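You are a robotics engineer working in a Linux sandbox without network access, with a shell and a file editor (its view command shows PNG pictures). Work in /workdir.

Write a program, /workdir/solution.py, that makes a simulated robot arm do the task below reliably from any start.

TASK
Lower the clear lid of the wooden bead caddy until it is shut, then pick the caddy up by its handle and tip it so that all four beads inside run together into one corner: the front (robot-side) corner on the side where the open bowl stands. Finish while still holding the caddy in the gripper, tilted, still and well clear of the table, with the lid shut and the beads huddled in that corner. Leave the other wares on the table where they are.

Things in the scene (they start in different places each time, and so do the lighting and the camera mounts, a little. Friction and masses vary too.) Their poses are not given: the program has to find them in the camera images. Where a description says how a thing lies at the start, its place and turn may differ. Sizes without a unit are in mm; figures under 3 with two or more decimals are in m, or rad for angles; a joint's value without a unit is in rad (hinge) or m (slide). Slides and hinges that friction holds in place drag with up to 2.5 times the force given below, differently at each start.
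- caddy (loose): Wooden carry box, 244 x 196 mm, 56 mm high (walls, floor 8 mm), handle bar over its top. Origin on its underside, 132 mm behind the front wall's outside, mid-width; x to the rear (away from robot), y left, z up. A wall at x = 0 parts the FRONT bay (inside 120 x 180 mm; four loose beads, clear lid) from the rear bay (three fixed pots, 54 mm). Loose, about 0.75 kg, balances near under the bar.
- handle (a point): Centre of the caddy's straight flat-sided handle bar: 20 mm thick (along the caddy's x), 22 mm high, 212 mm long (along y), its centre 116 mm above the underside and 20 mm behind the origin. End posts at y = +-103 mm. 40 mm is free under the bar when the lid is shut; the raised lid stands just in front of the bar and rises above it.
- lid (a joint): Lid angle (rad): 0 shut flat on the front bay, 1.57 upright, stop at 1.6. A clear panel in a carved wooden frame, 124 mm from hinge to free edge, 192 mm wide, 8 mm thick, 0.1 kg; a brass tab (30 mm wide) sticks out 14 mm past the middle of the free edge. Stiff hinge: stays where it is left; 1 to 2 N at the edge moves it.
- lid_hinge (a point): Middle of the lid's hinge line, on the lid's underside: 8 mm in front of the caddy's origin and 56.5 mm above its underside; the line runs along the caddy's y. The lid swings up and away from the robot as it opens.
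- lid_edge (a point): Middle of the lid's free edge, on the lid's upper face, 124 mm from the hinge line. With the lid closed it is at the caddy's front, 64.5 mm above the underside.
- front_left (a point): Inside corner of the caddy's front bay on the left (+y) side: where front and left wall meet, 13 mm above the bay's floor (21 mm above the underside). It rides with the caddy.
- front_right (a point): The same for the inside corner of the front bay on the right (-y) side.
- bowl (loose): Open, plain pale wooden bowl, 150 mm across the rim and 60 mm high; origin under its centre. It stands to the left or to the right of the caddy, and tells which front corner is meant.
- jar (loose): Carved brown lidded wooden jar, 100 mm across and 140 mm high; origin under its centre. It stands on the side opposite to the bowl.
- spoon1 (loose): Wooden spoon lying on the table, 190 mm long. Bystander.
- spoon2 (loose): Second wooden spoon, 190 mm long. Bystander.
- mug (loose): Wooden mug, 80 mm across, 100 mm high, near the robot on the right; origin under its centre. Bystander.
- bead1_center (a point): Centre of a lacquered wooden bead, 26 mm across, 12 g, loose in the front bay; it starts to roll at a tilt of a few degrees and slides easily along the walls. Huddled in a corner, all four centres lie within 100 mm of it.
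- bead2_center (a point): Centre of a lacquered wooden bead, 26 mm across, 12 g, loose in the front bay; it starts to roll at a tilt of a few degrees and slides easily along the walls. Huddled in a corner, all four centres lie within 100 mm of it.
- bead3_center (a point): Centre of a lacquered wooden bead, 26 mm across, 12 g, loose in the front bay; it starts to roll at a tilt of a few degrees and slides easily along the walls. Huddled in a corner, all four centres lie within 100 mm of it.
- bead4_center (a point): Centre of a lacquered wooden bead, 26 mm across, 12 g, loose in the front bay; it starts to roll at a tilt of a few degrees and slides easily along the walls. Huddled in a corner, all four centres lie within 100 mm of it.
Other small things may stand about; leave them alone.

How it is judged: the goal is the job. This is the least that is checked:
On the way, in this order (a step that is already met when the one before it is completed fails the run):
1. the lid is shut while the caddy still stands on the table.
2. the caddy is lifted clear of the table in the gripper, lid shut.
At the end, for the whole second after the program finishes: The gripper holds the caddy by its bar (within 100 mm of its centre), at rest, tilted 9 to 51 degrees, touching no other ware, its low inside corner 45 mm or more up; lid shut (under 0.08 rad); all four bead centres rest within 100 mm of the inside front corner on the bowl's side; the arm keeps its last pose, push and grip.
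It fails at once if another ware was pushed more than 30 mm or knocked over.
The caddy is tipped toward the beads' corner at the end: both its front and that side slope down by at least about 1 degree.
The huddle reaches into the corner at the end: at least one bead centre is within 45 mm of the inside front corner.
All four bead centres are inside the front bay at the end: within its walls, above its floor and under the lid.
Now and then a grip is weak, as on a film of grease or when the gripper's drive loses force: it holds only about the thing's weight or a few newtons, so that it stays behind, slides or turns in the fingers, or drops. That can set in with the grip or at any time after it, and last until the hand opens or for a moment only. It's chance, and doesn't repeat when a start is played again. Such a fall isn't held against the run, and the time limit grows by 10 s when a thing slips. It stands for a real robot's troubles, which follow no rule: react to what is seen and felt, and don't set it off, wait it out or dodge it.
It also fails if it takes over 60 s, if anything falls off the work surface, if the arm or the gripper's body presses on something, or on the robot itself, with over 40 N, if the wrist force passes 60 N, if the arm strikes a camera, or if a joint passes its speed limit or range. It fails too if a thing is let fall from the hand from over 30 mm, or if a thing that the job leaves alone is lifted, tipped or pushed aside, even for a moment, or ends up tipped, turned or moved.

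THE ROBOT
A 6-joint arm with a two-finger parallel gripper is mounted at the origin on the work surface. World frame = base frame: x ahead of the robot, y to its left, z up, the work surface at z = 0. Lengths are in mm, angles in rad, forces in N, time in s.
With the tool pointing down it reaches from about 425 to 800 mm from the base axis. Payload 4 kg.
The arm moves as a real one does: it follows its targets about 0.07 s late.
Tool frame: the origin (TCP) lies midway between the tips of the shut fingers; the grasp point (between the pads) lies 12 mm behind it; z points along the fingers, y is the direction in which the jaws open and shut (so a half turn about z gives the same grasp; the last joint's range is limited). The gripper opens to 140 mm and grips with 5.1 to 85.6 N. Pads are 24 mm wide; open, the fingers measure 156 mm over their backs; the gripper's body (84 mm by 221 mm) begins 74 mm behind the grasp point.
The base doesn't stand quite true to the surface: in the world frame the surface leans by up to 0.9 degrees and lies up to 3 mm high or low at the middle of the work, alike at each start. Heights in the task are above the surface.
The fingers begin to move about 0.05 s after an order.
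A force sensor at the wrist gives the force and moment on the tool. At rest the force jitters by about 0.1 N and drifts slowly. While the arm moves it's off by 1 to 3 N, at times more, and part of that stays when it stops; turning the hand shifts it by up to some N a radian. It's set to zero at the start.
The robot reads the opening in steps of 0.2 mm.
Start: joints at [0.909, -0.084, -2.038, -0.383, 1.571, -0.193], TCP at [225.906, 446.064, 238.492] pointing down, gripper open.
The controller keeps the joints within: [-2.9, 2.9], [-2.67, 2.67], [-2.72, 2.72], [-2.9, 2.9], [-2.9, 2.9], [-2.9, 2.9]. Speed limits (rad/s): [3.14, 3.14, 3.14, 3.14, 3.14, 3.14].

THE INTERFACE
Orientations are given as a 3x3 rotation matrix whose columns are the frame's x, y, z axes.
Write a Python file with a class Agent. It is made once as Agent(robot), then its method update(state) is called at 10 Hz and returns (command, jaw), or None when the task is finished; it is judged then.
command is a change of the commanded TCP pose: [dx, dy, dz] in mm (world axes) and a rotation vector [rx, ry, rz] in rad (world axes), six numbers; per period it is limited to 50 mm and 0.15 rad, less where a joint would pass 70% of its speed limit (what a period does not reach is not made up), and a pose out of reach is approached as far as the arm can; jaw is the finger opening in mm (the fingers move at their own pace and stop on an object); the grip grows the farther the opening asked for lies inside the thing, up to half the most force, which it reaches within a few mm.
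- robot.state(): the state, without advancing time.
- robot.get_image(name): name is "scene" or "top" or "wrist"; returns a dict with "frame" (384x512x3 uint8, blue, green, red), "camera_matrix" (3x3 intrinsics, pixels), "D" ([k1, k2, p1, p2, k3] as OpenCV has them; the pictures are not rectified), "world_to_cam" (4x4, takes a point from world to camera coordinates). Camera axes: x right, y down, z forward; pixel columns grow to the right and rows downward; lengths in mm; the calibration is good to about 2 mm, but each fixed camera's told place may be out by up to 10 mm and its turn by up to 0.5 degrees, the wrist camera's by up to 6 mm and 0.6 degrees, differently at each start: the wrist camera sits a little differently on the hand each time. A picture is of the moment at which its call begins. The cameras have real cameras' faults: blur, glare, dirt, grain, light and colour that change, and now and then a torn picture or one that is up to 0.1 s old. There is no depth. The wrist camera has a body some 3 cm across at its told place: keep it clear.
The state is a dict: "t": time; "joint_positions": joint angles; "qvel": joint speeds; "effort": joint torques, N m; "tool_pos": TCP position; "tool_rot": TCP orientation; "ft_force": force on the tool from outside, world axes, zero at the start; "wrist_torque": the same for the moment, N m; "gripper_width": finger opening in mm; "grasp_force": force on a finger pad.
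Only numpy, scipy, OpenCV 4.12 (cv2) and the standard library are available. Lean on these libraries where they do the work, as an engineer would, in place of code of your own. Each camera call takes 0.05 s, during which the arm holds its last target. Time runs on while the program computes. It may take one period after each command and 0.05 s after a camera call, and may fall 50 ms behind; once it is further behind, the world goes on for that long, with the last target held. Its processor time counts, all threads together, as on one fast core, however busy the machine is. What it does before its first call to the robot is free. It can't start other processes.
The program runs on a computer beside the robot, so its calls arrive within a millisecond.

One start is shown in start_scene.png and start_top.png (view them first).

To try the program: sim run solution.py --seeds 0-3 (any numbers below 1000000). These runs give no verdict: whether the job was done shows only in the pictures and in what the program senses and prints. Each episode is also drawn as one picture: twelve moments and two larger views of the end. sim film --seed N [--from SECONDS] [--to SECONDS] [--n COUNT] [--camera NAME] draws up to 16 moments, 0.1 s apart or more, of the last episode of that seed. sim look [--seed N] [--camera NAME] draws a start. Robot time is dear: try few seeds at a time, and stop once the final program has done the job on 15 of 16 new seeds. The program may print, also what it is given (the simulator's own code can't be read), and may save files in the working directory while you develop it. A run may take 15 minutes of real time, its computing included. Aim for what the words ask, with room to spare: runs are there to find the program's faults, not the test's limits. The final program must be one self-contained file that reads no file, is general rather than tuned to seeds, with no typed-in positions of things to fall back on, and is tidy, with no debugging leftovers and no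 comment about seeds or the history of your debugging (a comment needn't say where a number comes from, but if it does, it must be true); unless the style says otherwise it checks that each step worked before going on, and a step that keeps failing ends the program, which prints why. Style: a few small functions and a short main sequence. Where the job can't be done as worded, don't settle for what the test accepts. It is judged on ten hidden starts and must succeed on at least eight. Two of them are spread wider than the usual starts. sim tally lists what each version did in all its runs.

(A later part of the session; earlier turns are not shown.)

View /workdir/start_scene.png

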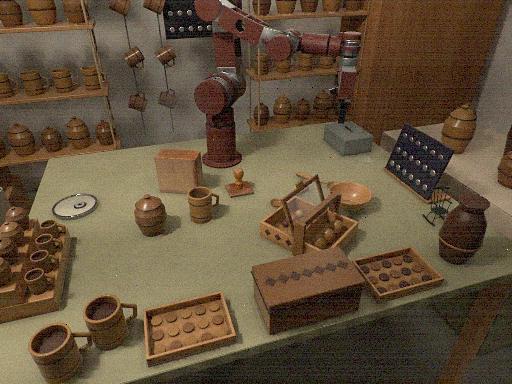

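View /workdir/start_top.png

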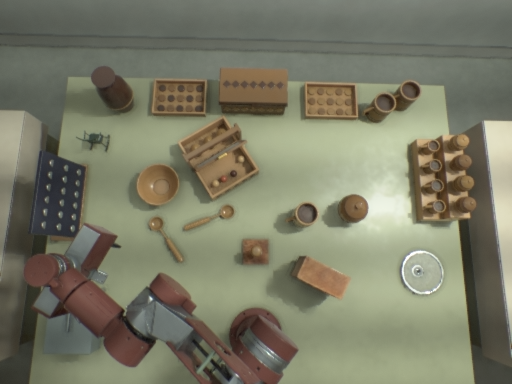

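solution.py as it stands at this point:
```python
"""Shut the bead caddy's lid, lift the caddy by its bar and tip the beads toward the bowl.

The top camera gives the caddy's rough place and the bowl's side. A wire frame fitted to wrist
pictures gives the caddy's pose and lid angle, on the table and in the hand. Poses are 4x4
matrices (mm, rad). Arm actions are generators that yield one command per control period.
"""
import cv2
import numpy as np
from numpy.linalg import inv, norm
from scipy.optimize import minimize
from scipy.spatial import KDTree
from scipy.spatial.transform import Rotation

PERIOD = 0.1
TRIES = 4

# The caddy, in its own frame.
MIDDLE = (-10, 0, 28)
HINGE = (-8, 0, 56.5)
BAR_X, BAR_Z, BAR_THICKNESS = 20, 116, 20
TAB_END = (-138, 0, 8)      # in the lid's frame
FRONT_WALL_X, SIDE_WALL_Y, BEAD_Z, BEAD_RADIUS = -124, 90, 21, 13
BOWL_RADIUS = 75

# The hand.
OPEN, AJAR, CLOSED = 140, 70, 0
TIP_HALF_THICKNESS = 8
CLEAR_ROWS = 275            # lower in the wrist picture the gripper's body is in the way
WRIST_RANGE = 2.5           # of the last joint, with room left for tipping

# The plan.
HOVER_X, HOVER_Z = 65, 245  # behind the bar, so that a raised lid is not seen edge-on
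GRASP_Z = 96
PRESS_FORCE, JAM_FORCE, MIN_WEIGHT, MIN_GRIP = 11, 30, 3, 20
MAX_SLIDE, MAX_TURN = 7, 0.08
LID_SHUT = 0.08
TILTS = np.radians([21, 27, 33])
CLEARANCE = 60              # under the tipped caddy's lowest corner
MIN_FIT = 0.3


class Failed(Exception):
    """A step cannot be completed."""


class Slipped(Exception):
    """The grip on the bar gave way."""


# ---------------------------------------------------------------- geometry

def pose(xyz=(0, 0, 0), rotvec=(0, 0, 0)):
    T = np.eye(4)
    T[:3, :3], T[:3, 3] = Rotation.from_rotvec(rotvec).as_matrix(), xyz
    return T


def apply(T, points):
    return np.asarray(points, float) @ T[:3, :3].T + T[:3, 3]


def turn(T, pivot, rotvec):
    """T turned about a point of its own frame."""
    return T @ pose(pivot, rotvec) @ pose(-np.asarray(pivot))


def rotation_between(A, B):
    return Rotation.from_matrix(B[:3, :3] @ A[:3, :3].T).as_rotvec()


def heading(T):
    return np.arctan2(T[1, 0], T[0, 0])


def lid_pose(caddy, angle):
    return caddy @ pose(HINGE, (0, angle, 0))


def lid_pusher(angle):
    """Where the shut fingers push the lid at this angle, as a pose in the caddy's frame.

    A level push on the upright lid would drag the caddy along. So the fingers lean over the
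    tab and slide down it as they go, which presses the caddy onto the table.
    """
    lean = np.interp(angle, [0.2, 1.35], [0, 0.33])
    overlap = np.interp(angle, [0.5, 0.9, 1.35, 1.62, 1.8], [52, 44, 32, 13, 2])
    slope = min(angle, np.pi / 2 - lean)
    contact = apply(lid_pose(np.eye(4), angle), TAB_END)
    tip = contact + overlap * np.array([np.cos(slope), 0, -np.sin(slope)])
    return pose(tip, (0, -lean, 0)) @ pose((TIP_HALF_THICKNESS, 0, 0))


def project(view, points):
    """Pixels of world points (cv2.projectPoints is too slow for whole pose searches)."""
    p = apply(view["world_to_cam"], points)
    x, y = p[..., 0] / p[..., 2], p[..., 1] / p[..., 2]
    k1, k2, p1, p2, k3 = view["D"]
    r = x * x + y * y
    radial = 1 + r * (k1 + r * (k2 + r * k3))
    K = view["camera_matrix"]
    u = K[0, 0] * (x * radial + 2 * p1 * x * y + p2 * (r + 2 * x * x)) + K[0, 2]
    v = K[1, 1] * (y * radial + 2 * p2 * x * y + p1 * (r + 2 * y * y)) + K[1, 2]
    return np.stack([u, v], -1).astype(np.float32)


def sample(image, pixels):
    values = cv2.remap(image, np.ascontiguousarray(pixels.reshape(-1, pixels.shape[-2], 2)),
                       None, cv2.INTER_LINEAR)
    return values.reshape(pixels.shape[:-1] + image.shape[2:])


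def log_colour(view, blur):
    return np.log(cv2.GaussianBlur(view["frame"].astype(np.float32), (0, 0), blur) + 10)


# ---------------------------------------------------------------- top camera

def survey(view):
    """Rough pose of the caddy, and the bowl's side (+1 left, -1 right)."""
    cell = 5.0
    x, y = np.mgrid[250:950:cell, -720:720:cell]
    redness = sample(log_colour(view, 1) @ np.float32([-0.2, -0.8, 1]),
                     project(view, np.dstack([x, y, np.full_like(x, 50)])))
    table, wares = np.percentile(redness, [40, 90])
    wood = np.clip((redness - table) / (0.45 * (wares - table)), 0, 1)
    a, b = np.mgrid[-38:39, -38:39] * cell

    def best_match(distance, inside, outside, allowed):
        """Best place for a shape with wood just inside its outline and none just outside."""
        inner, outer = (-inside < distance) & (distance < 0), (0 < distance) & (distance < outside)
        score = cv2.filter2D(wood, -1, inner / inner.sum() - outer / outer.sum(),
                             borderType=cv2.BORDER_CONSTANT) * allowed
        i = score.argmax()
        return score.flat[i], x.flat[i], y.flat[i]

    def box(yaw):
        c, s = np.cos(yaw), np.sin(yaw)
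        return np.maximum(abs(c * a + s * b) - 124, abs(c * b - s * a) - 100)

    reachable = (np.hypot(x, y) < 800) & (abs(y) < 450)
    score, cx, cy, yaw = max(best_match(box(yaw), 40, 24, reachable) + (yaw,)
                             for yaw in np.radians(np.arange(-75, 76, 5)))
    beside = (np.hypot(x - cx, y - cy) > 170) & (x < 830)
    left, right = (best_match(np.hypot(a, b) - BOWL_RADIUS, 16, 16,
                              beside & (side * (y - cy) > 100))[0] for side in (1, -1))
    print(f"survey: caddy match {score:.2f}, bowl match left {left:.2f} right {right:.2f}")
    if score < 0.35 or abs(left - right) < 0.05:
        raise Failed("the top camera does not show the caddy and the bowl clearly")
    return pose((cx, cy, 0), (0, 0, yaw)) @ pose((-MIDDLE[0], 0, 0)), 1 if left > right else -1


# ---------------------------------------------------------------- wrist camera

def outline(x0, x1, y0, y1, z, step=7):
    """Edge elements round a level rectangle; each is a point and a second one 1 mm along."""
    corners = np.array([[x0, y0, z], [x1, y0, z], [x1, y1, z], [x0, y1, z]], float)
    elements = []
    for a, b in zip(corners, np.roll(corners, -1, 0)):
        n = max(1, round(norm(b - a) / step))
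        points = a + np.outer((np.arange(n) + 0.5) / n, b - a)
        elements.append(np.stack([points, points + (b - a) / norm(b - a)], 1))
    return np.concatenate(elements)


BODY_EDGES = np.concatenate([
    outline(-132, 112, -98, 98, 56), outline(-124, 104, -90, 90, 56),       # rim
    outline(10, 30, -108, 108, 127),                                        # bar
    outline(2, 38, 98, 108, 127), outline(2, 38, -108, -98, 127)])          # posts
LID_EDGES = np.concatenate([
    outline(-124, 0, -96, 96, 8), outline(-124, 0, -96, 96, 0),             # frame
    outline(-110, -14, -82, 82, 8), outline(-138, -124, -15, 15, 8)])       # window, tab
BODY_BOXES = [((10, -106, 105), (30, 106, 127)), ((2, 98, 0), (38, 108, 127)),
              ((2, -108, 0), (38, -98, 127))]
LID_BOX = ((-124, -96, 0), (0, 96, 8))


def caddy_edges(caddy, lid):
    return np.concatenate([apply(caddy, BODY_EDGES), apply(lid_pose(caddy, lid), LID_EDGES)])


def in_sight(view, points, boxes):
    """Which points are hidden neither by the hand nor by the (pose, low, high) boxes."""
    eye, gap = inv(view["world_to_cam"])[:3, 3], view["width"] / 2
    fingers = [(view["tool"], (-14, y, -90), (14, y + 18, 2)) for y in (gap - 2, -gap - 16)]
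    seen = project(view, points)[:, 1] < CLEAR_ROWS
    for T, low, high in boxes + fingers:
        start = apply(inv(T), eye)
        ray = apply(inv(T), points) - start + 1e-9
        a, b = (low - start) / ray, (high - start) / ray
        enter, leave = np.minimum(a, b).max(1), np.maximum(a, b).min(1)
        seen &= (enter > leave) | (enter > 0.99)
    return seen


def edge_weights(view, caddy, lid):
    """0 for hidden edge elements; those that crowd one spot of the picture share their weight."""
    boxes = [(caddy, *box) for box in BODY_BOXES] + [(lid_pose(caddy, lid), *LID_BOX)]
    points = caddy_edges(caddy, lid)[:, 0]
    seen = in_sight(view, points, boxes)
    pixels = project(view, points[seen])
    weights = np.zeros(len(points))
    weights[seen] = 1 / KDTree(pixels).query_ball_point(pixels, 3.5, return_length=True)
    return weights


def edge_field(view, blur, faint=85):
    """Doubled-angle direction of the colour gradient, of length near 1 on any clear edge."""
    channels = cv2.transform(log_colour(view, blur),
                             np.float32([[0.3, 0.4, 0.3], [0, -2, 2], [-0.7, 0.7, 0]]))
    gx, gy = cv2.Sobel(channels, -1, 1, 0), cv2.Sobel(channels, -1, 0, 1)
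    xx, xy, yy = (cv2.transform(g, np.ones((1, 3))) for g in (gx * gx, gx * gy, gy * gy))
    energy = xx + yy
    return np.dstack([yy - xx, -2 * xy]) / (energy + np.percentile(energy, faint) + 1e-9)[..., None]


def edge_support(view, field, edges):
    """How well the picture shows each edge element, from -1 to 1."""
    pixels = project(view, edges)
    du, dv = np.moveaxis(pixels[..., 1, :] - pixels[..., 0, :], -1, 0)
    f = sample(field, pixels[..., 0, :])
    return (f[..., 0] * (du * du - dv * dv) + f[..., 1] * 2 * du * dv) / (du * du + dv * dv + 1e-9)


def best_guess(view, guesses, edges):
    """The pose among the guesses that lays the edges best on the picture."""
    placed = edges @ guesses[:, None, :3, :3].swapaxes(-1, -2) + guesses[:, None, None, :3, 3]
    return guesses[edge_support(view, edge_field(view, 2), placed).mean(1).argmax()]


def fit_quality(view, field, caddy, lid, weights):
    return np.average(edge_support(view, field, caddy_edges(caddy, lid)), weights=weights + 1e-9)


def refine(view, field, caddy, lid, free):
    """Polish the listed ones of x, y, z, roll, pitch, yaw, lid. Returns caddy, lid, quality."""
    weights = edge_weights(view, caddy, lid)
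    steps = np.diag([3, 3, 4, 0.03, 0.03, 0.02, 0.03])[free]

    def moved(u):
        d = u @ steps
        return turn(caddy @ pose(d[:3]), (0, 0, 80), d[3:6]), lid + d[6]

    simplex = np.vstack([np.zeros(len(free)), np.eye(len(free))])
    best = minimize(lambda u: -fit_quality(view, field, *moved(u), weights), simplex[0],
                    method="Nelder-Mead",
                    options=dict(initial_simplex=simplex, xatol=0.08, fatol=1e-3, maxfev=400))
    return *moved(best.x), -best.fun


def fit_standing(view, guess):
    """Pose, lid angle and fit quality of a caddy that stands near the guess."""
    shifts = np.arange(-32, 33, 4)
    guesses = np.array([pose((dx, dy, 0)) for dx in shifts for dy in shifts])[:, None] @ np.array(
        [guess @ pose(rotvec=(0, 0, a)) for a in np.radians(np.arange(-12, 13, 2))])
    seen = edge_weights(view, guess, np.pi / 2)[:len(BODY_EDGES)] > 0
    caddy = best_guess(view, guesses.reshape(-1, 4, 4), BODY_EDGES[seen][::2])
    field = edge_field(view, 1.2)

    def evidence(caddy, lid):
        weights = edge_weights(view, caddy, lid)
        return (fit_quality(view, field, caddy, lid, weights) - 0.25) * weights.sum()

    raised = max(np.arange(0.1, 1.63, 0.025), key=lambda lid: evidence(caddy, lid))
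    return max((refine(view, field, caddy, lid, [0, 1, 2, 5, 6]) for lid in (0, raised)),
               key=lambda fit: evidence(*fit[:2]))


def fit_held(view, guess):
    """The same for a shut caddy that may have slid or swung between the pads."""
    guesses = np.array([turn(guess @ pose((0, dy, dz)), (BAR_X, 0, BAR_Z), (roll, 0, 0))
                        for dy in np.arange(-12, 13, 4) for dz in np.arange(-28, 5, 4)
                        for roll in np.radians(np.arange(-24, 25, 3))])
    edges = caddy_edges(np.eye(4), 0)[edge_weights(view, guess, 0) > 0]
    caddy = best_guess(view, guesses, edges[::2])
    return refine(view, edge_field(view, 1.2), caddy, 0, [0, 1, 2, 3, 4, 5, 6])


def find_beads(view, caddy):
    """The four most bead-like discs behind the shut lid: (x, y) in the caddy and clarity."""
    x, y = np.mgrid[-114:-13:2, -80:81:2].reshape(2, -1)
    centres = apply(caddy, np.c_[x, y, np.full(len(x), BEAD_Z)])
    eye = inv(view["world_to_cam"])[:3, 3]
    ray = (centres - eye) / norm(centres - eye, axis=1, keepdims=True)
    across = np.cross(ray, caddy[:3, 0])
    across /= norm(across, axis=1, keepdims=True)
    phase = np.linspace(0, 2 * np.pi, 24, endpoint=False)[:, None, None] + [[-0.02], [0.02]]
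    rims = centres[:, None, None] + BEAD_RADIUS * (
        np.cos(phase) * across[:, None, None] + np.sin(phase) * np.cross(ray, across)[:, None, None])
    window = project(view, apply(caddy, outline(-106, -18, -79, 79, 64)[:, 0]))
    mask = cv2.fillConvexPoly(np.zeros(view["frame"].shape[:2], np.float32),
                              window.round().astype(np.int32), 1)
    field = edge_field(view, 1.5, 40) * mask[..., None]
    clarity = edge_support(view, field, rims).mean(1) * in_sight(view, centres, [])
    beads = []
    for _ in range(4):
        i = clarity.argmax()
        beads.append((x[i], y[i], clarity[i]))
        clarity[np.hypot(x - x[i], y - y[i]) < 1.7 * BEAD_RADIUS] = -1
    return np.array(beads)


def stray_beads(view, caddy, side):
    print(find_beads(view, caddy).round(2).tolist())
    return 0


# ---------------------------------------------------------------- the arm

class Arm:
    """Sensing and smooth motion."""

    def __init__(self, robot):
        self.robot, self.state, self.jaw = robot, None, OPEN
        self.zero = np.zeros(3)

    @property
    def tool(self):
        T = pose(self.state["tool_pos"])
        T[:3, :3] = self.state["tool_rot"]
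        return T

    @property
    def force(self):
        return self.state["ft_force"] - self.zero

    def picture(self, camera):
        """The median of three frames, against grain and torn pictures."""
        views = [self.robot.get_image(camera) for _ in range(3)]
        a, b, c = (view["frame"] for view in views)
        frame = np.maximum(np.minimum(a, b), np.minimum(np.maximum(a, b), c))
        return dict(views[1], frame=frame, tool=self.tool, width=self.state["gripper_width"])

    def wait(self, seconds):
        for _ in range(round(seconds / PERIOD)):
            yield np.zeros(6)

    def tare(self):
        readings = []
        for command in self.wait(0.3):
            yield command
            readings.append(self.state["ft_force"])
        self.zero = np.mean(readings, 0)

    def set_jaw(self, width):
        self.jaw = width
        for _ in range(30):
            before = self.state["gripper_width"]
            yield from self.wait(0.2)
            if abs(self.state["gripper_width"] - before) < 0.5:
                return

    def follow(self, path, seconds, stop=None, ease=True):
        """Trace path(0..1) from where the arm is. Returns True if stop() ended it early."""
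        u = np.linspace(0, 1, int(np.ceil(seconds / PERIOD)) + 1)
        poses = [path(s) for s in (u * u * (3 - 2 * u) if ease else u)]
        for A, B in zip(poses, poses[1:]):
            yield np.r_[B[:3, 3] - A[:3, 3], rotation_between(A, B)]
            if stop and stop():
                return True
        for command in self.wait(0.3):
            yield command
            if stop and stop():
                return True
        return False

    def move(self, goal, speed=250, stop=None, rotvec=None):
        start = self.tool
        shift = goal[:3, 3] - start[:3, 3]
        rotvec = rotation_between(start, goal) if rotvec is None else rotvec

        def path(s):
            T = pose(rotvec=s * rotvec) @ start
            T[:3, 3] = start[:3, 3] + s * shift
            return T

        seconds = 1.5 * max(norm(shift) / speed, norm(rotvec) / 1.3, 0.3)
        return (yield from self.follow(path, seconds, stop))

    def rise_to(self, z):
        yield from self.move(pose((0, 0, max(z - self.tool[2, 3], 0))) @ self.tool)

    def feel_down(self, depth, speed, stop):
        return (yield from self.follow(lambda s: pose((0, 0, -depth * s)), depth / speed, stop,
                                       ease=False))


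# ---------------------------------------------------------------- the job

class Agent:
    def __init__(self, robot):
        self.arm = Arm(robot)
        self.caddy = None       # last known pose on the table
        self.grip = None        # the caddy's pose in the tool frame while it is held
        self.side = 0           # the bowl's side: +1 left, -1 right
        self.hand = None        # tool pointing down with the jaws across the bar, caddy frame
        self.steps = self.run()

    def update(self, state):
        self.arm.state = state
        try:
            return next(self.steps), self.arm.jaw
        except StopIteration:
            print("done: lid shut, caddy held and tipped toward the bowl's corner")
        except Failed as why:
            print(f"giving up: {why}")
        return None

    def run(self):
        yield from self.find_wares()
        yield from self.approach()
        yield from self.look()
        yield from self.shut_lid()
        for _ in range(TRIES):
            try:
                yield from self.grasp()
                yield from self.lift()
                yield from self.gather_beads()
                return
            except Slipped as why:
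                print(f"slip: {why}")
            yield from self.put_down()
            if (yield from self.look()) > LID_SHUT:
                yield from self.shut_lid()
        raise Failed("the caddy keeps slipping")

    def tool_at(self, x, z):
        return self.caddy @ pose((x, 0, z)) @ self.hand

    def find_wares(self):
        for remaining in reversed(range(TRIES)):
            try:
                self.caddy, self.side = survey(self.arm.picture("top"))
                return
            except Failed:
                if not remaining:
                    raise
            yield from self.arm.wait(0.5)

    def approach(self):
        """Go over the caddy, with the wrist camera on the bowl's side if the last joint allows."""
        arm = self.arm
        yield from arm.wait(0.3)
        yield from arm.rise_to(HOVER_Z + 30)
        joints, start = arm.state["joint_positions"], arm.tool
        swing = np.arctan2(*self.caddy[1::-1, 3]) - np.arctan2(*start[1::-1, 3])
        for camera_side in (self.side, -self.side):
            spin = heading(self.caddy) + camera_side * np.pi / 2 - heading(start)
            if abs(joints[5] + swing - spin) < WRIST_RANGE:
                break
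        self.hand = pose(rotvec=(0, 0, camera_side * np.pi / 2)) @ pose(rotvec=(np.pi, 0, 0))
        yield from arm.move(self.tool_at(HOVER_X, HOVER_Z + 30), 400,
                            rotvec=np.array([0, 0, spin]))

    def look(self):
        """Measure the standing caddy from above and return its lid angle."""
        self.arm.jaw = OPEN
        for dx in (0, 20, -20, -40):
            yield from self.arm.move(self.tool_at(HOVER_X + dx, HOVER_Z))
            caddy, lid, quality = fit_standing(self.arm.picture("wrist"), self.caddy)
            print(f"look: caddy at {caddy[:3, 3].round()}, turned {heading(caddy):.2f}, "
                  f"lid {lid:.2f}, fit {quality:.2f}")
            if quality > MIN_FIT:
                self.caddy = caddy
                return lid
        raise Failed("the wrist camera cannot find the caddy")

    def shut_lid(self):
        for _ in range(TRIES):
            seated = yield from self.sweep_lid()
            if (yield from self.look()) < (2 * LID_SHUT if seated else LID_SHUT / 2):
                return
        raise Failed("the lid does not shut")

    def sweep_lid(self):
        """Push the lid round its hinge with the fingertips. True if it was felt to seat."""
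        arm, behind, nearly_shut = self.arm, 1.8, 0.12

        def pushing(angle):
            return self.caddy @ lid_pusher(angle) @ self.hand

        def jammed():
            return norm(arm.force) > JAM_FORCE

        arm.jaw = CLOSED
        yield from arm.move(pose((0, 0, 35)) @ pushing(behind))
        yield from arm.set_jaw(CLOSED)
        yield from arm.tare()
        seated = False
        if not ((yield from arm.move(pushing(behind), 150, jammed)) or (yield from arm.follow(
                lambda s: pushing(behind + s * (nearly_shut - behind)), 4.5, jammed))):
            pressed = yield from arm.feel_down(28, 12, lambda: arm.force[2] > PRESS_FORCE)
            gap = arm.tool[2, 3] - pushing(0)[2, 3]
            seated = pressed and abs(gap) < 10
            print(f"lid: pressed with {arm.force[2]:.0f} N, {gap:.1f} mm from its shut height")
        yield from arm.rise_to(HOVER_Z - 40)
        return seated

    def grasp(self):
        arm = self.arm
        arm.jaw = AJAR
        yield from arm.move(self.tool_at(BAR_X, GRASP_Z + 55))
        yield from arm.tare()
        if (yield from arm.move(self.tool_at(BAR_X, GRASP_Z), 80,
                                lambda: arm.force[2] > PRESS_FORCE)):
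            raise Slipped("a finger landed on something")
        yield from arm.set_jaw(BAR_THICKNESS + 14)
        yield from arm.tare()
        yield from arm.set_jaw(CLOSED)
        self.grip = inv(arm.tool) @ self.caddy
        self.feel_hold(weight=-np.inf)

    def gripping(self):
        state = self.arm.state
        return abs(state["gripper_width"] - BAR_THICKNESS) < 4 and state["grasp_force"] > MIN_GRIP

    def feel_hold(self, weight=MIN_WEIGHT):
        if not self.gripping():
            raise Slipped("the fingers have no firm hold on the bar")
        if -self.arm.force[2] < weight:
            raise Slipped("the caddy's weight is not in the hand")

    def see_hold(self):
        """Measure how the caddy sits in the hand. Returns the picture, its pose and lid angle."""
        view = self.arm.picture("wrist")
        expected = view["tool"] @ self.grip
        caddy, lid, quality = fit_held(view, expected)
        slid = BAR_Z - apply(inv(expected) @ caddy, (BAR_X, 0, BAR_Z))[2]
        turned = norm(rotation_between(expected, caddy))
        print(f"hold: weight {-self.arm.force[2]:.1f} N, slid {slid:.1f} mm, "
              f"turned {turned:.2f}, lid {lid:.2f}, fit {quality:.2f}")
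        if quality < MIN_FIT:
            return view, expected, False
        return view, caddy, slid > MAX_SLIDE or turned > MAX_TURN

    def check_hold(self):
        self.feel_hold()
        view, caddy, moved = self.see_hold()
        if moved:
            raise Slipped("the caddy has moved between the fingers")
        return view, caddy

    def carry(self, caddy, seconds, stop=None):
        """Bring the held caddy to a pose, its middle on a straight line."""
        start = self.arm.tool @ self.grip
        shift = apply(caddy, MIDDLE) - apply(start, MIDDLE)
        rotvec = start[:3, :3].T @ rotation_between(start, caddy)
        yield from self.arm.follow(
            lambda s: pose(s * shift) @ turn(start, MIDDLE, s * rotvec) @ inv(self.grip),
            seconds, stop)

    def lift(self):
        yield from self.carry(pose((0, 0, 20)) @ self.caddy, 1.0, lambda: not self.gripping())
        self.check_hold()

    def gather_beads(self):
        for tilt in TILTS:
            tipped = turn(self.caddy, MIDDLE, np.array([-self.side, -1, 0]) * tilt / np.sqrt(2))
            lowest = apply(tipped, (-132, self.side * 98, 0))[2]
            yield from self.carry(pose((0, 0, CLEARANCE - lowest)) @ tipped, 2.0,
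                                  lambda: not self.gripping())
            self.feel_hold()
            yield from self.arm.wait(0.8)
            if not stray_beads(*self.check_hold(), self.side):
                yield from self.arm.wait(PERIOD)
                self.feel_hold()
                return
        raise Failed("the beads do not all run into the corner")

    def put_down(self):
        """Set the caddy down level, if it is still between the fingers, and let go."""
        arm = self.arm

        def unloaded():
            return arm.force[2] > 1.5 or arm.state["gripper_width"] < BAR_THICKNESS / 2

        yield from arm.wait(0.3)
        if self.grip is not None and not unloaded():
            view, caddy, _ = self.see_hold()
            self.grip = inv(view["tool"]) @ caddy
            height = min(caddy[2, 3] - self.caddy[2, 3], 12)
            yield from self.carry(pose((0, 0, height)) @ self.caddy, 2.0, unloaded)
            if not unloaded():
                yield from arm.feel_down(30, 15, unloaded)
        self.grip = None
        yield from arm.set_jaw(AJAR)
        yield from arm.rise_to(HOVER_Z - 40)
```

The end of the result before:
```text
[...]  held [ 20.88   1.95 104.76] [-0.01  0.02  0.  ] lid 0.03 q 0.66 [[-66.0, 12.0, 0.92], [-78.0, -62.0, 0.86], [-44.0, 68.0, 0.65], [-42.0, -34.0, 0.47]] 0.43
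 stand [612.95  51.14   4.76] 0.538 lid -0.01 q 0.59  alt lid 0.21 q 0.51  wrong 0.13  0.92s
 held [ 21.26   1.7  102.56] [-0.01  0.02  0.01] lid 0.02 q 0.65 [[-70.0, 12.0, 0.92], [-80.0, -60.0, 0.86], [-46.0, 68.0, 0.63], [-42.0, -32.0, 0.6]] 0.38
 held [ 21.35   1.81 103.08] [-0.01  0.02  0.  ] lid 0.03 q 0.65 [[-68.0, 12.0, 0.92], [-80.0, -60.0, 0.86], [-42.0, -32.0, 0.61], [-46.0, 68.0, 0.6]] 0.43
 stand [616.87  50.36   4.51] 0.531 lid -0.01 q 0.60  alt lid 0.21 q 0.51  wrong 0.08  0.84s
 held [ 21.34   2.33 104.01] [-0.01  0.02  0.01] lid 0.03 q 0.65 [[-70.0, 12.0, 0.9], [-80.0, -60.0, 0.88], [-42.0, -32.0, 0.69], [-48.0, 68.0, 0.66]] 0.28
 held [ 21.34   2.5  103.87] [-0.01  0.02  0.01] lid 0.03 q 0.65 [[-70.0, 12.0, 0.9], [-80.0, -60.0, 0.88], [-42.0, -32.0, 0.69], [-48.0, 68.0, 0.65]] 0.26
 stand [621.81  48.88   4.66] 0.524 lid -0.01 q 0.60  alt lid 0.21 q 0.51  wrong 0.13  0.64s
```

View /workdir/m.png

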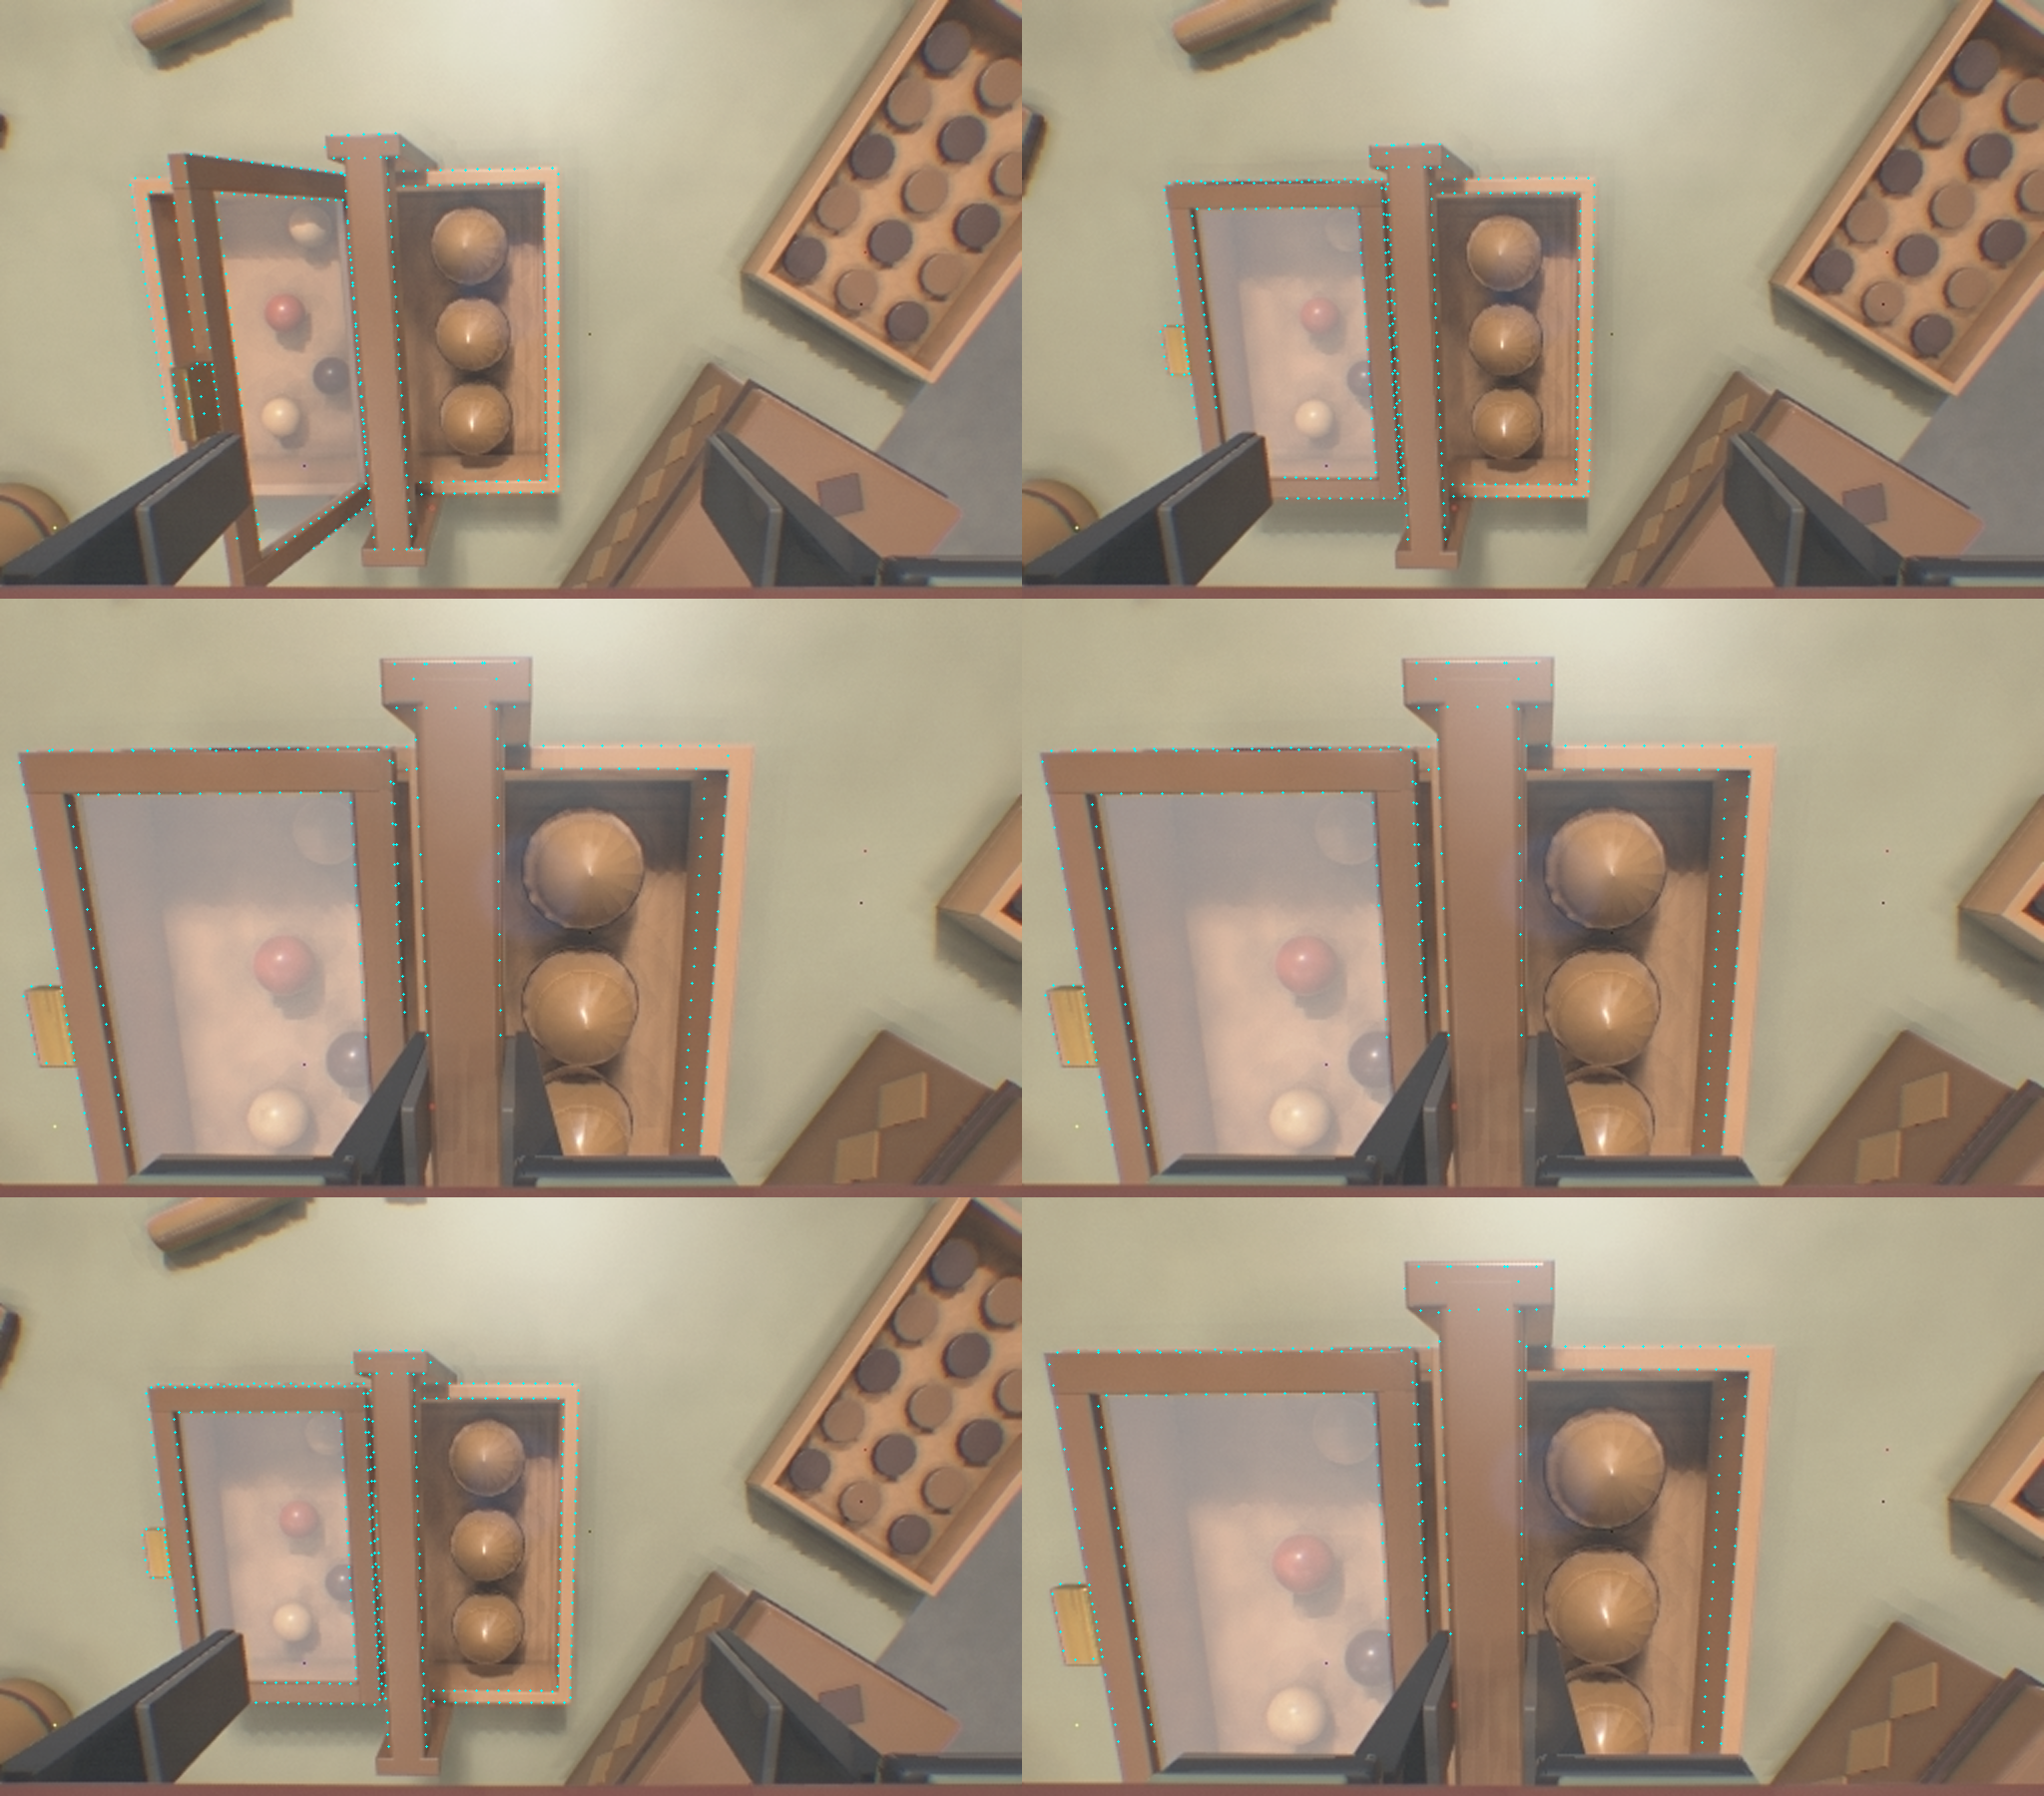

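```bash
cd /workdir; python3 - <<'E'
s=open('solution.py').read()
def rep(a,b):
    global s
    assert s.count(a)==1,a
    s=s.replace(a,b)
def between(a,b,new):
    global s
    i=s.index(a); j=s.index(b,i) if b else len(s); s=s[:i]+new+s[j:]
rep("BAR_X, BAR_Z, BAR_THICKNESS = 20, 116, 20","BAR, BAR_THICKNESS = (20, 0, 116), 20")
between("def best_guess","def fit_quality",'''def search(view, guess, lid, x=0, y=0, z=0, roll=0, yaw=0):
    """The best pose on a grid of shifts from the guess and turns (degrees) about the bar."""
    grid = np.array(np.meshgrid(x, y, z, roll, 0, yaw)).reshape(6, -1).T
    turns = Rotation.from_rotvec(grid[:, 3:], degrees=True).as_matrix()
    edges = caddy_edges(np.eye(4), lid)[edge_weights(view, guess, lid) > 0][::2]
    placed = (edges.reshape(-1, 3) - BAR) @ turns.swapaxes(1, 2) + BAR + grid[:, None, :3]
    support = edge_support(view, edge_field(view, 2),
                           apply(guess, placed).reshape(len(grid), *edges.shape))
    best = grid[support.mean(1).argmax()]
    return turn(guess @ pose(best[:3]), BAR, np.radians(best[3:]))


''')
rep("(0, 0, 80), d[3:6]","BAR, d[3:6]")
between("    shifts = np.arange(-32","    field = edge_field(view, 1.2)","""    shifts = range(-32, 33, 4)
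    caddy = search(view, guess, np.pi / 2, x=shifts, y=shifts, yaw=range(-12, 13, 2))
""")
between("def fit_held","def find_beads",'''def fit_gripped(view, guess):
    """Pose of the shut caddy that has just been gripped on the table."""
    shifts = range(-10, 11, 2)
    caddy = search(view, guess, 0, x=shifts, y=shifts, z=range(-8, 9, 4))
    return refine(view, edge_field(view, 1.2), caddy, 0, [0, 1, 2, 5])[0]


def fit_held(view, gripped):
    """Pose and fit quality of the shut caddy, which may have slid or swung between the pads."""
    field = edge_field(view, 1.2)
    caddy = search(view, gripped, 0, y=range(-12, 13, 3), z=range(-27, 4, 3),
                   roll=range(-24, 25, 3))
    caddy, _, quality = refine(view, field, caddy, 0, [1, 2, 3])
    unmoved = fit_quality(view, field, gripped, 0, edge_weights(view, gripped, 0))
    return (caddy, quality) if quality > unmoved + 0.08 else (gripped, unmoved)


''')
between("def stray_beads","# ---------------------------------------------------------------- the arm",'''def count_beads(view, caddy, side):
    """How many beads are clearly seen in the corner, and how many away from it."""
    x, y, clarity = find_beads(view, caddy).T
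    near = np.hypot(x - FRONT_WALL_X, y - side * SIDE_WALL_Y) < HUDDLE
    return np.sum(near & (clarity > 0.3)), np.sum(~near & (clarity > 0.5))


''')
rep("MIN_FIT = 0.3","HUDDLE = 100                # beads gathered in the corner lie within this of it\nMIN_FIT = 0.35")
rep("""        self.side = 0 ""","""        self.seen_grip = None   # the same as the wrist camera saw it, mounting error included
        self.side = 0 """)
rep("""                self.caddy = caddy
                return lid""","""                self.caddy = caddy
                self.caddy[2, 3] = 0    # the table's height is known better than the camera's
                return lid""")
s=s.replace("self.tool_at(BAR_X,","self.tool_at(BAR[0],")
rep("""        self.grip = inv(arm.tool) @ self.caddy
        self.feel_hold(weight=-np.inf)
""","""        if not self.gripping():
            raise Slipped("the fingers did not close firmly on the bar")
        self.grip = inv(arm.tool) @ self.caddy
        self.seen_grip = inv(arm.tool) @ fit_gripped(arm.picture("wrist"), self.caddy)
""")
between("    def feel_hold","    def carry",'''    def feel_hold(self):
        if not self.gripping():
            raise Slipped("the fingers have lost their hold on the bar")
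        if -self.arm.force[2] < MIN_WEIGHT:
            raise Slipped("the caddy's weight is not in the hand")

    def see_slip(self, view):
        """How the caddy has moved in its own frame since it was gripped; None if not seen."""
        gripped = view["tool"] @ self.seen_grip
        caddy, quality = fit_held(view, gripped)
        return inv(gripped) @ caddy if quality > MIN_FIT else None

    def check_hold(self):
        """Feel and see that the caddy is still as it was gripped. Returns the picture."""
        self.feel_hold()
        view = self.arm.picture("wrist")
        slip = self.see_slip(view)
        if slip is None:
            raise Slipped("the caddy is not seen in the hand")
        slid, turned = norm(apply(slip, BAR) - BAR), norm(rotation_between(np.eye(4), slip))
        print(f"hold: weight {-self.arm.force[2]:.1f} N, slid {slid:.1f} mm, turned {turned:.2f}")
        if slid > MAX_SLIDE or turned > MAX_TURN:
            raise Slipped("the caddy has moved between the fingers")
        return view

''')
rep("""            if not stray_beads(*self.check_hold(), self.side):
""","""            view = self.check_hold()
            gathered, strays = count_beads(view, view["tool"] @ self.seen_grip, self.side)
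            print(f"beads: {gathered} seen in the corner, {strays} elsewhere")
            if not strays:
""")
rep("""            view, caddy, _ = self.see_hold()
            self.grip = inv(view["tool"]) @ caddy
            height = min(caddy[2, 3] - self.caddy[2, 3], 12)
""","""            slip = self.see_slip(arm.picture("wrist"))
            self.grip = self.grip if slip is None else self.grip @ slip
            height = min((arm.tool @ self.grip)[2, 3], 12)
""")
open('solution.py','w').write(s)
E
cat > ev3.py <<'E'
import pickle,sys,glob,time,numpy as np
from solution import *
np.set_printoptions(suppress=True,precision=2,linewidth=200)
for f in sorted(glob.glob('data/run*')):
    print(f); ref=None; d=pickle.load(open(f,'rb'))
    L=d['log']; i=np.argmax([abs(l['qvel']).max() for l in L]); print(' peak',L[i]['t'],L[i]['step'],L[i]['qvel'],'minq3',min(l['joint_positions'][2] for l in L))
    for v in d['views']:
        if v['name']!='wrist': continue
        if v['grip'] is None:
            P,lid,q=fit_standing(v,v['caddy']); print(' stand',P[:3,3],'%.2f %.2f'%(lid,q)); ref=None
        elif ref is None:
            ref=fit_gripped(v,v['tool']@v['grip']); print(' ref',apply(inv(v['tool']@v['grip'])@ref,BAR)-BAR); ref=inv(v['tool'])@ref
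            # pretend the grip was different: the fit has to find the offset
            for dz,ro in((10,0),(0,.2),(5,-.25),(22,0)):
                G=turn(v['tool']@ref@pose((0,0,dz)),BAR,(ro,0,0)); P,q=fit_held(v,G); D=inv(v['tool']@ref)@P
                print('   err',apply(D,BAR)-BAR,'%.3f q %.2f'%(rotation_between(np.eye(4),D)[0],q))
        else:
            P,q=fit_held(v,v['tool']@ref); D=inv(v['tool']@ref)@P
            print(' held',apply(D,BAR)-BAR,rotation_between(np.eye(4),D),'%.2f'%q,count_beads(v,P,v['side']))
E
python3 ev3.py
```

```text
data/run_1799221494558.pkl
 peak 14.45 shut_lid/sweep_lid/rise_to/move/follow [ 0.   -0.58  0.3   0.87 -0.   -0.  ] minq3 -2.196918173283183
 stand [604.39 -49.14   1.52] 1.53 0.65
 stand [590.37 -45.54   2.26] -0.01 0.60
 ref [-1.13  0.31 -2.18]
   err [-0.    0.08 -0.11] -0.002 q 0.71
   err [ 0.    0.1  -0.13] -0.001 q 0.71
   err [ 0.    0.05 -0.07] 0.000 q 0.70
   err [ 0.    0.08 -0.11] -0.002 q 0.71
 held [-0. -0.  0.] [ 0. -0. -0.] 0.62 (np.int64(4), np.int64(0))
data/run_1799221694349.pkl
 peak 6.5417 shut_lid/sweep_lid/move/follow [ 0.04 -0.07 -1.22 -2.1  -0.06 -0.12] minq3 -2.2025812101271436
 stand [604.39 -49.14   1.52] 1.53 0.65
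 stand [605.07 -50.41   3.22] -0.01 0.60
 stand [606.62 -51.03   3.36] -0.01 0.59
 ref [-1.19  0.38 -2.73]
   err [0.   0.07 0.08] -0.002 q 0.65
   err [-0.   -0.4   0.16] 0.004 q 0.65
   err [-0.   -0.43  0.22] 0.006 q 0.65
   err [-0.    0.07  0.08] -0.002 q 0.65
 held [ 0. -0. -0.] [-0.  0.  0.] 0.60 (np.int64(4), np.int64(0))
data/run_1799221747708.pkl
 peak 5.55 shut_lid/sweep_lid/move/follow [-0.01  0.15 -0.97 -2.08  0.03 -0.07] minq3 -2.1551691348336344
 stand [618.06 -67.43  -2.99] 1.53 0.57
 stand [619.81 -66.87  -1.53] -0.01 0.57
 ref [ 1.22  1.49 -2.07]
   err [ 0.    0.   -0.08] -0.000 q 0.55
   err [-0.    0.04 -0.11] -0.001 q 0.55
   err [-0.    0.09 -0.03] -0.001 q 0.55
   err [ 0.    0.   -0.08] -0.000 q 0.55
 held [ 0.  0. -0.] [-0.  0.  0.] 0.59 (np.int64(2), np.int64(0))
data/run_1799221908872.pkl
 peak 6.8167 shut_lid/sweep_lid/move/follow [ 0.25 -0.24 -1.4  -2.06 -0.35  0.19] minq3 -2.307562390615952
 stand [568.33 -47.12  -0.27] 1.41 0.59
 stand [569.66 -48.13  -0.32] -0.04 0.54
 ref [-2.29 -0.48 -1.13]
   err [-0.   -0.48  0.08] 0.009 q 0.65
   err [-0.   -0.54  0.19] 0.010 q 0.65
   err [-0.   -0.55  0.23] 0.010 q 0.65
   err [-0.   -0.48  0.08] 0.009 q 0.65
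 held [0. 0. 0.] [-0. -0.  0.] 0.61 (np.int64(4), np.int64(0))
data/run_1799221972298.pkl
 peak 6.9917 shut_lid/sweep_lid/move/follow [ 0.32 -0.04 -1.14 -1.93 -0.47  0.19] minq3 -2.220038995151489
 stand [583.37 -63.02  -3.66] 1.22 0.69
 stand [583.84 -62.77  -2.38] -0.03 0.60
 ref [ 3.01 -1.72 -8.82]
   err [ 0.   -1.12 -0.76] 0.019 q 0.52
   err [ 0.   -1.06 -0.77] 0.021 q 0.52
   err [ 0.   -1.35 -2.85] 0.019 q 0.51
   err [ 0.   -1.12 -0.76] 0.019 q 0.52
 held [ 0. -0.  0.] [ 0. -0.  0.] 0.51 (np.int64(2), np.int64(2))
 stand [588.17 -61.7   -2.82] -0.02 0.59
 ref [ 5.28 -0.6  -5.39]
   err [ 0.   -0.52  0.44] 0.011 q 0.61
   err [ 0.   -0.59  0.39] 0.011 q 0.61
   err [-0.   -0.57  0.45] 0.013 q 0.61
   err [ 0.   -0.52  0.44] 0.011 q 0.61
 held [ 0. -0. -0.] [-0. -0. -0.] 0.60 (np.int64(2), np.int64(2))
 stand [592.72 -60.51  -2.55] -0.03 0.59
 ref [  2.52  -1.57 -10.42]
   err [ 0.   -0.93  0.59] 0.014 q 0.53
   err [ 0.   -1.02  0.6 ] 0.016 q 0.54
   err [ 0.   -0.92  0.65] 0.015 q 0.53
   err [ 0.   -0.8   0.77] 0.013 q 0.55
 held [ 0.  0. -0.] [-0. -0. -0.] 0.53 (np.int64(2), np.int64(2))
 stand [597.14 -59.61  -2.51] -0.03 0.60
 ref [  2.59  -1.55 -10.23]
   err [-0.   -0.75  0.43] 0.013 q 0.54
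   err [ 0.    0.62 -0.15] -0.006 q 0.53
   err [-0.   -0.77  0.54] 0.013 q 0.55
   err [-0.   -0.76  0.39] 0.013 q 0.55
 held [ 0.  0. -0.] [-0. -0.  0.] 0.53 (np.int64(2), np.int64(2))
 stand [601.55 -58.59  -2.14] -0.02 0.60
data/run_1799221972539.pkl
 peak 5.4 shut_lid/sweep_lid/move/follow [-0.2  -0.3  -1.44 -2.06  0.29 -0.06] minq3 -2.3132851722090453
 stand [582.33 -34.8    5.49] 1.50 0.61
 stand [583.93 -35.29   4.89] -0.02 0.69
 ref [ 1.68  2.93 -1.61]
   err [-0.    0.15  0.04] -0.003 q 0.64
   err [-0.    0.16  0.04] -0.002 q 0.64
   err [ 0.    0.13 -0.1 ] -0.001 q 0.64
   err [-0.    0.15  0.04] -0.003 q 0.64
 held [-0. -0. -0.] [ 0. -0. -0.] 0.66 (np.int64(4), np.int64(0))
data/run_1799222092502.pkl
 peak 5.2333 shut_lid/sweep_lid/move/follow [-0.3  -0.51 -1.62 -1.88  0.58 -0.27] minq3 -2.181482423216998
 stand [606.68  50.98   4.53] 1.27 0.59
 stand [608.02  51.51   4.14] -0.01 0.59
 ref [ 3.37  0.7  -0.53]
   err [ 0.   -0.16 -0.05] 0.002 q 0.69
   err [-0.    0.01 -0.08] -0.002 q 0.69
   err [-0.   -0.37 -0.18] 0.005 q 0.69
   err [ 0.   -0.16 -0.05] 0.002 q 0.69
 held [0. 0. 0.] [-0.  0.  0.] 0.69 (np.int64(2), np.int64(1))
 stand [612.93  51.19   4.39] -0.01 0.59
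 ref [ 3.45  0.38 -2.17]
   err [ 0.   -0.01 -0.03] 0.000 q 0.68
   err [ 0.    0.14 -0.06] -0.002 q 0.68
   err [0.   0.11 0.03] -0.002 q 0.68
   err [ 0.   -0.01 -0.03] 0.000 q 0.68
 held [-0. -0.  0.] [-0. -0. -0.] 0.68 (np.int64(2), np.int64(2))
 stand [616.9   50.35   4.49] -0.01 0.60
 ref [ 3.58  0.57 -1.79]
   err [ 0.   -0.04 -0.14] 0.004 q 0.68
   err [-0.    0.07  0.04] 0.001 q 0.68
   err [-0.   -0.04  0.05] 0.002 q 0.68
   err [ 0.   -0.04 -0.14] 0.004 q 0.68
 held [0. 0. 0.] [-0. -0.  0.] 0.68 (np.int64(2), np.int64(2))
 stand [621.85  48.84   4.39] -0.01 0.59
```

```bash
cd /workdir; python3 - <<'E'
s=open('solution.py').read()
def rep(a,b):
    global s
    assert s.count(a)==1,a
    s=s.replace(a,b)
rep("""    shifts = range(-10, 11, 2)
    caddy = search(view, guess, 0, x=shifts, y=shifts, z=range(-8, 9, 4))
    return refine(view, edge_field(view, 1.2), caddy, 0, [0, 1, 2, 5])[0]""","""    shifts = np.arange(-9, 10, 1.5)
    caddy = search(view, guess, 0, x=shifts, y=shifts, z=range(-10, 9, 2))
    return refine(view, edge_field(view, 1.2), caddy, 0, [0, 1, 2, 3, 4, 5])[0]""")
rep("max(norm(shift) / speed, norm(rotvec) / 1.3, 0.3)","max(norm(shift) / speed, norm(rotvec[:2]) / 0.45, abs(rotvec[2]) / 1.3, 0.3)")
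rep("outline(2, 38, 98, 108, 127), outline(2, 38, -108, -98, 127)","outline(3, 37, 98, 108, 127), outline(3, 37, -108, -98, 127)")
open('solution.py','w').write(s)
E
python3 ev3.py | grep -E "ref|held"; cat solution.py tail.py > dev.py; sim run dev.py --seeds 40; sim run dev.py --seeds 9; sim run dev.py --seeds 44; sim run dev.py --seeds 16
```

```text
 ref [-1.65  0.81 -1.45]
 held [-0.  0. -0.] [-0. -0.  0.] 0.65 (np.int64(4), np.int64(0))
 ref [-1.59  0.16 -1.85]
 held [0. 0. 0.] [-0.  0.  0.] 0.63 (np.int64(4), np.int64(0))
 ref [-0.17  0.87 -1.49]
 held [ 0. -0. -0.] [ 0.  0. -0.] 0.60 (np.int64(3), np.int64(0))
 ref [-2.8  -0.82 -0.29]
 held [0. 0. 0.] [-0.  0.  0.] 0.64 (np.int64(4), np.int64(0))
 ref [ 4.84 -1.33 -1.32]
 held [ 0. -0.  0.] [ 0. -0. -0.] 0.59 (np.int64(2), np.int64(2))
 ref [ 3.31 -1.58 -4.47]
 held [-0. -0. -0.] [0. 0. 0.] 0.66 (np.int64(2), np.int64(2))
 ref [ 4.2  -1.81 -9.92]
 held [0. 0. 0.] [-0.  0.  0.] 0.59 (np.int64(2), np.int64(2))
 ref [ 2.96 -2.6  -9.19]
 held [ 0. -0.  0.] [-0. -0. -0.] 0.59 (np.int64(2), np.int64(2))
 ref [ 0.96  2.89 -0.27]
 held [-0. -0.  0.] [ 0.  0. -0.] 0.70 (np.int64(4), np.int64(0))
 ref [2.74 0.73 0.23]
 held [ 0. -0.  0.] [-0. -0. -0.] 0.73 (np.int64(2), np.int64(1))
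 ref [ 3.06  0.63 -1.25]
 held [0. 0. 0.] [-0.  0. -0.] 0.72 (np.int64(2), np.int64(2))
 ref [ 3.1   0.6  -1.04]
 held [-0. -0.  0.] [-0.  0. -0.] 0.72 (np.int64(2), np.int64(2))
seed 40: ran (35.29 s, 0.69 s of it while the program computed)
  peaks (forces smoothed over 0.04 s; joint_speed as a share of its limit): {'wrist_N': 14.51, 'joint_speed': 0.28}
  printed:
    data/run_1799222372368.pkl
    survey: caddy match 0.74, bowl match left 0.30 right 0.62
    look: caddy at [583. -63.  -4.], turned -0.77, lid 1.22, fit 0.69
    lid: pressed with 13 N, -1.0 mm from its shut height
    look: caddy at [584. -63.  -3.], turned -0.77, lid -0.02, fit 0.56
    hold: weight 7.1 N, slid 0.0 mm, turned 0.00
    hold: weight 7.2 N, slid 0.0 mm, turned 0.00
    beads: 3 seen in the corner, 1 elsewhere
    hold: weight 7.1 N, slid 0.0 mm, turned 0.00
    beads: 3 seen in the corner, 1 elsewhere
    hold: weight 7.1 N, slid 0.0 mm, turned 0.00
    beads: 3 seen in the corner, 1 elsewhere
    giving up: the beads do not all run into the corner
seed 40 drawn, picture: /workdir/pics/film_13_40.png
1 run
seed 9: ran (26.92 s, 0.62 s of it while the program computed)
  peaks (forces smoothed over 0.04 s; joint_speed as a share of its limit): {'wrist_N': 15.95, 'joint_speed': 0.43}
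  printed:
    data/run_1799222431890.pkl
    survey: caddy match 0.68, bowl match left 0.71 right 0.30
    look: caddy at [607.  51.   4.], turned 0.54, lid 1.27, fit 0.59
    lid: pressed with 14 N, -0.7 mm from its shut height
    look: caddy at [608.  52.   5.], turned 0.54, lid -0.01, fit 0.57
    hold: weight 7.5 N, slid 0.0 mm, turned 0.00
    hold: weight 7.1 N, slid 0.0 mm, turned 0.00
    beads: 4 seen in the corner, 0 elsewhere
    done: lid shut, caddy held and tipped toward the bowl's corner
seed 9 drawn, picture: /workdir/pics/film_14_9.png
1 run
seed 44: ran (27.52 s, 0.82 s of it while the program computed)
  peaks (forces smoothed over 0.04 s; joint_speed as a share of its limit): {'wrist_N': 11.87, 'joint_speed': 0.28}
  printed:
    data/run_1799222479960.pkl
    survey: caddy match 0.65, bowl match left 0.77 right 0.32
    look: caddy at [ 565. -125.    5.], turned 0.50, lid 1.45, fit 0.58
    lid: pressed with 11 N, -1.7 mm from its shut height
    look: caddy at [ 567. -124.    3.], turned 0.51, lid 0.01, fit 0.61
    hold: weight 7.2 N, slid 2.5 mm, turned 0.01
    hold: weight 7.1 N, slid 0.0 mm, turned 0.00
    beads: 3 seen in the corner, 0 elsewhere
    done: lid shut, caddy held and tipped toward the bowl's corner
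seed 44 drawn, picture: /workdir/pics/film_15_44.png
1 run
seed 16: ran (28.29 s, 0.69 s of it while the program computed)
  peaks (forces smoothed over 0.04 s; joint_speed as a share of its limit): {'wrist_N': 16.89, 'joint_speed': 0.31}
  printed:
    data/run_1799222531297.pkl
    survey: caddy match 0.71, bowl match left 0.32 right 0.66
    look: caddy at [ 557. -112.    4.], turned -0.13, lid 1.47, fit 0.47
    lid: pressed with 16 N, -1.9 mm from its shut height
    look: caddy at [ 565. -114.    5.], turned -0.13, lid -0.06, fit 0.60
    hold: weight 6.8 N, slid 0.0 mm, turned 0.00
    hold: weight 7.2 N, slid 0.0 mm, turned 0.00
    beads: 3 seen in the corner, 0 elsewhere
    done: lid shut, caddy held and tipped toward the bowl's corner
seed 16 drawn, picture: /workdir/pics/film_16_16.png
1 run
```

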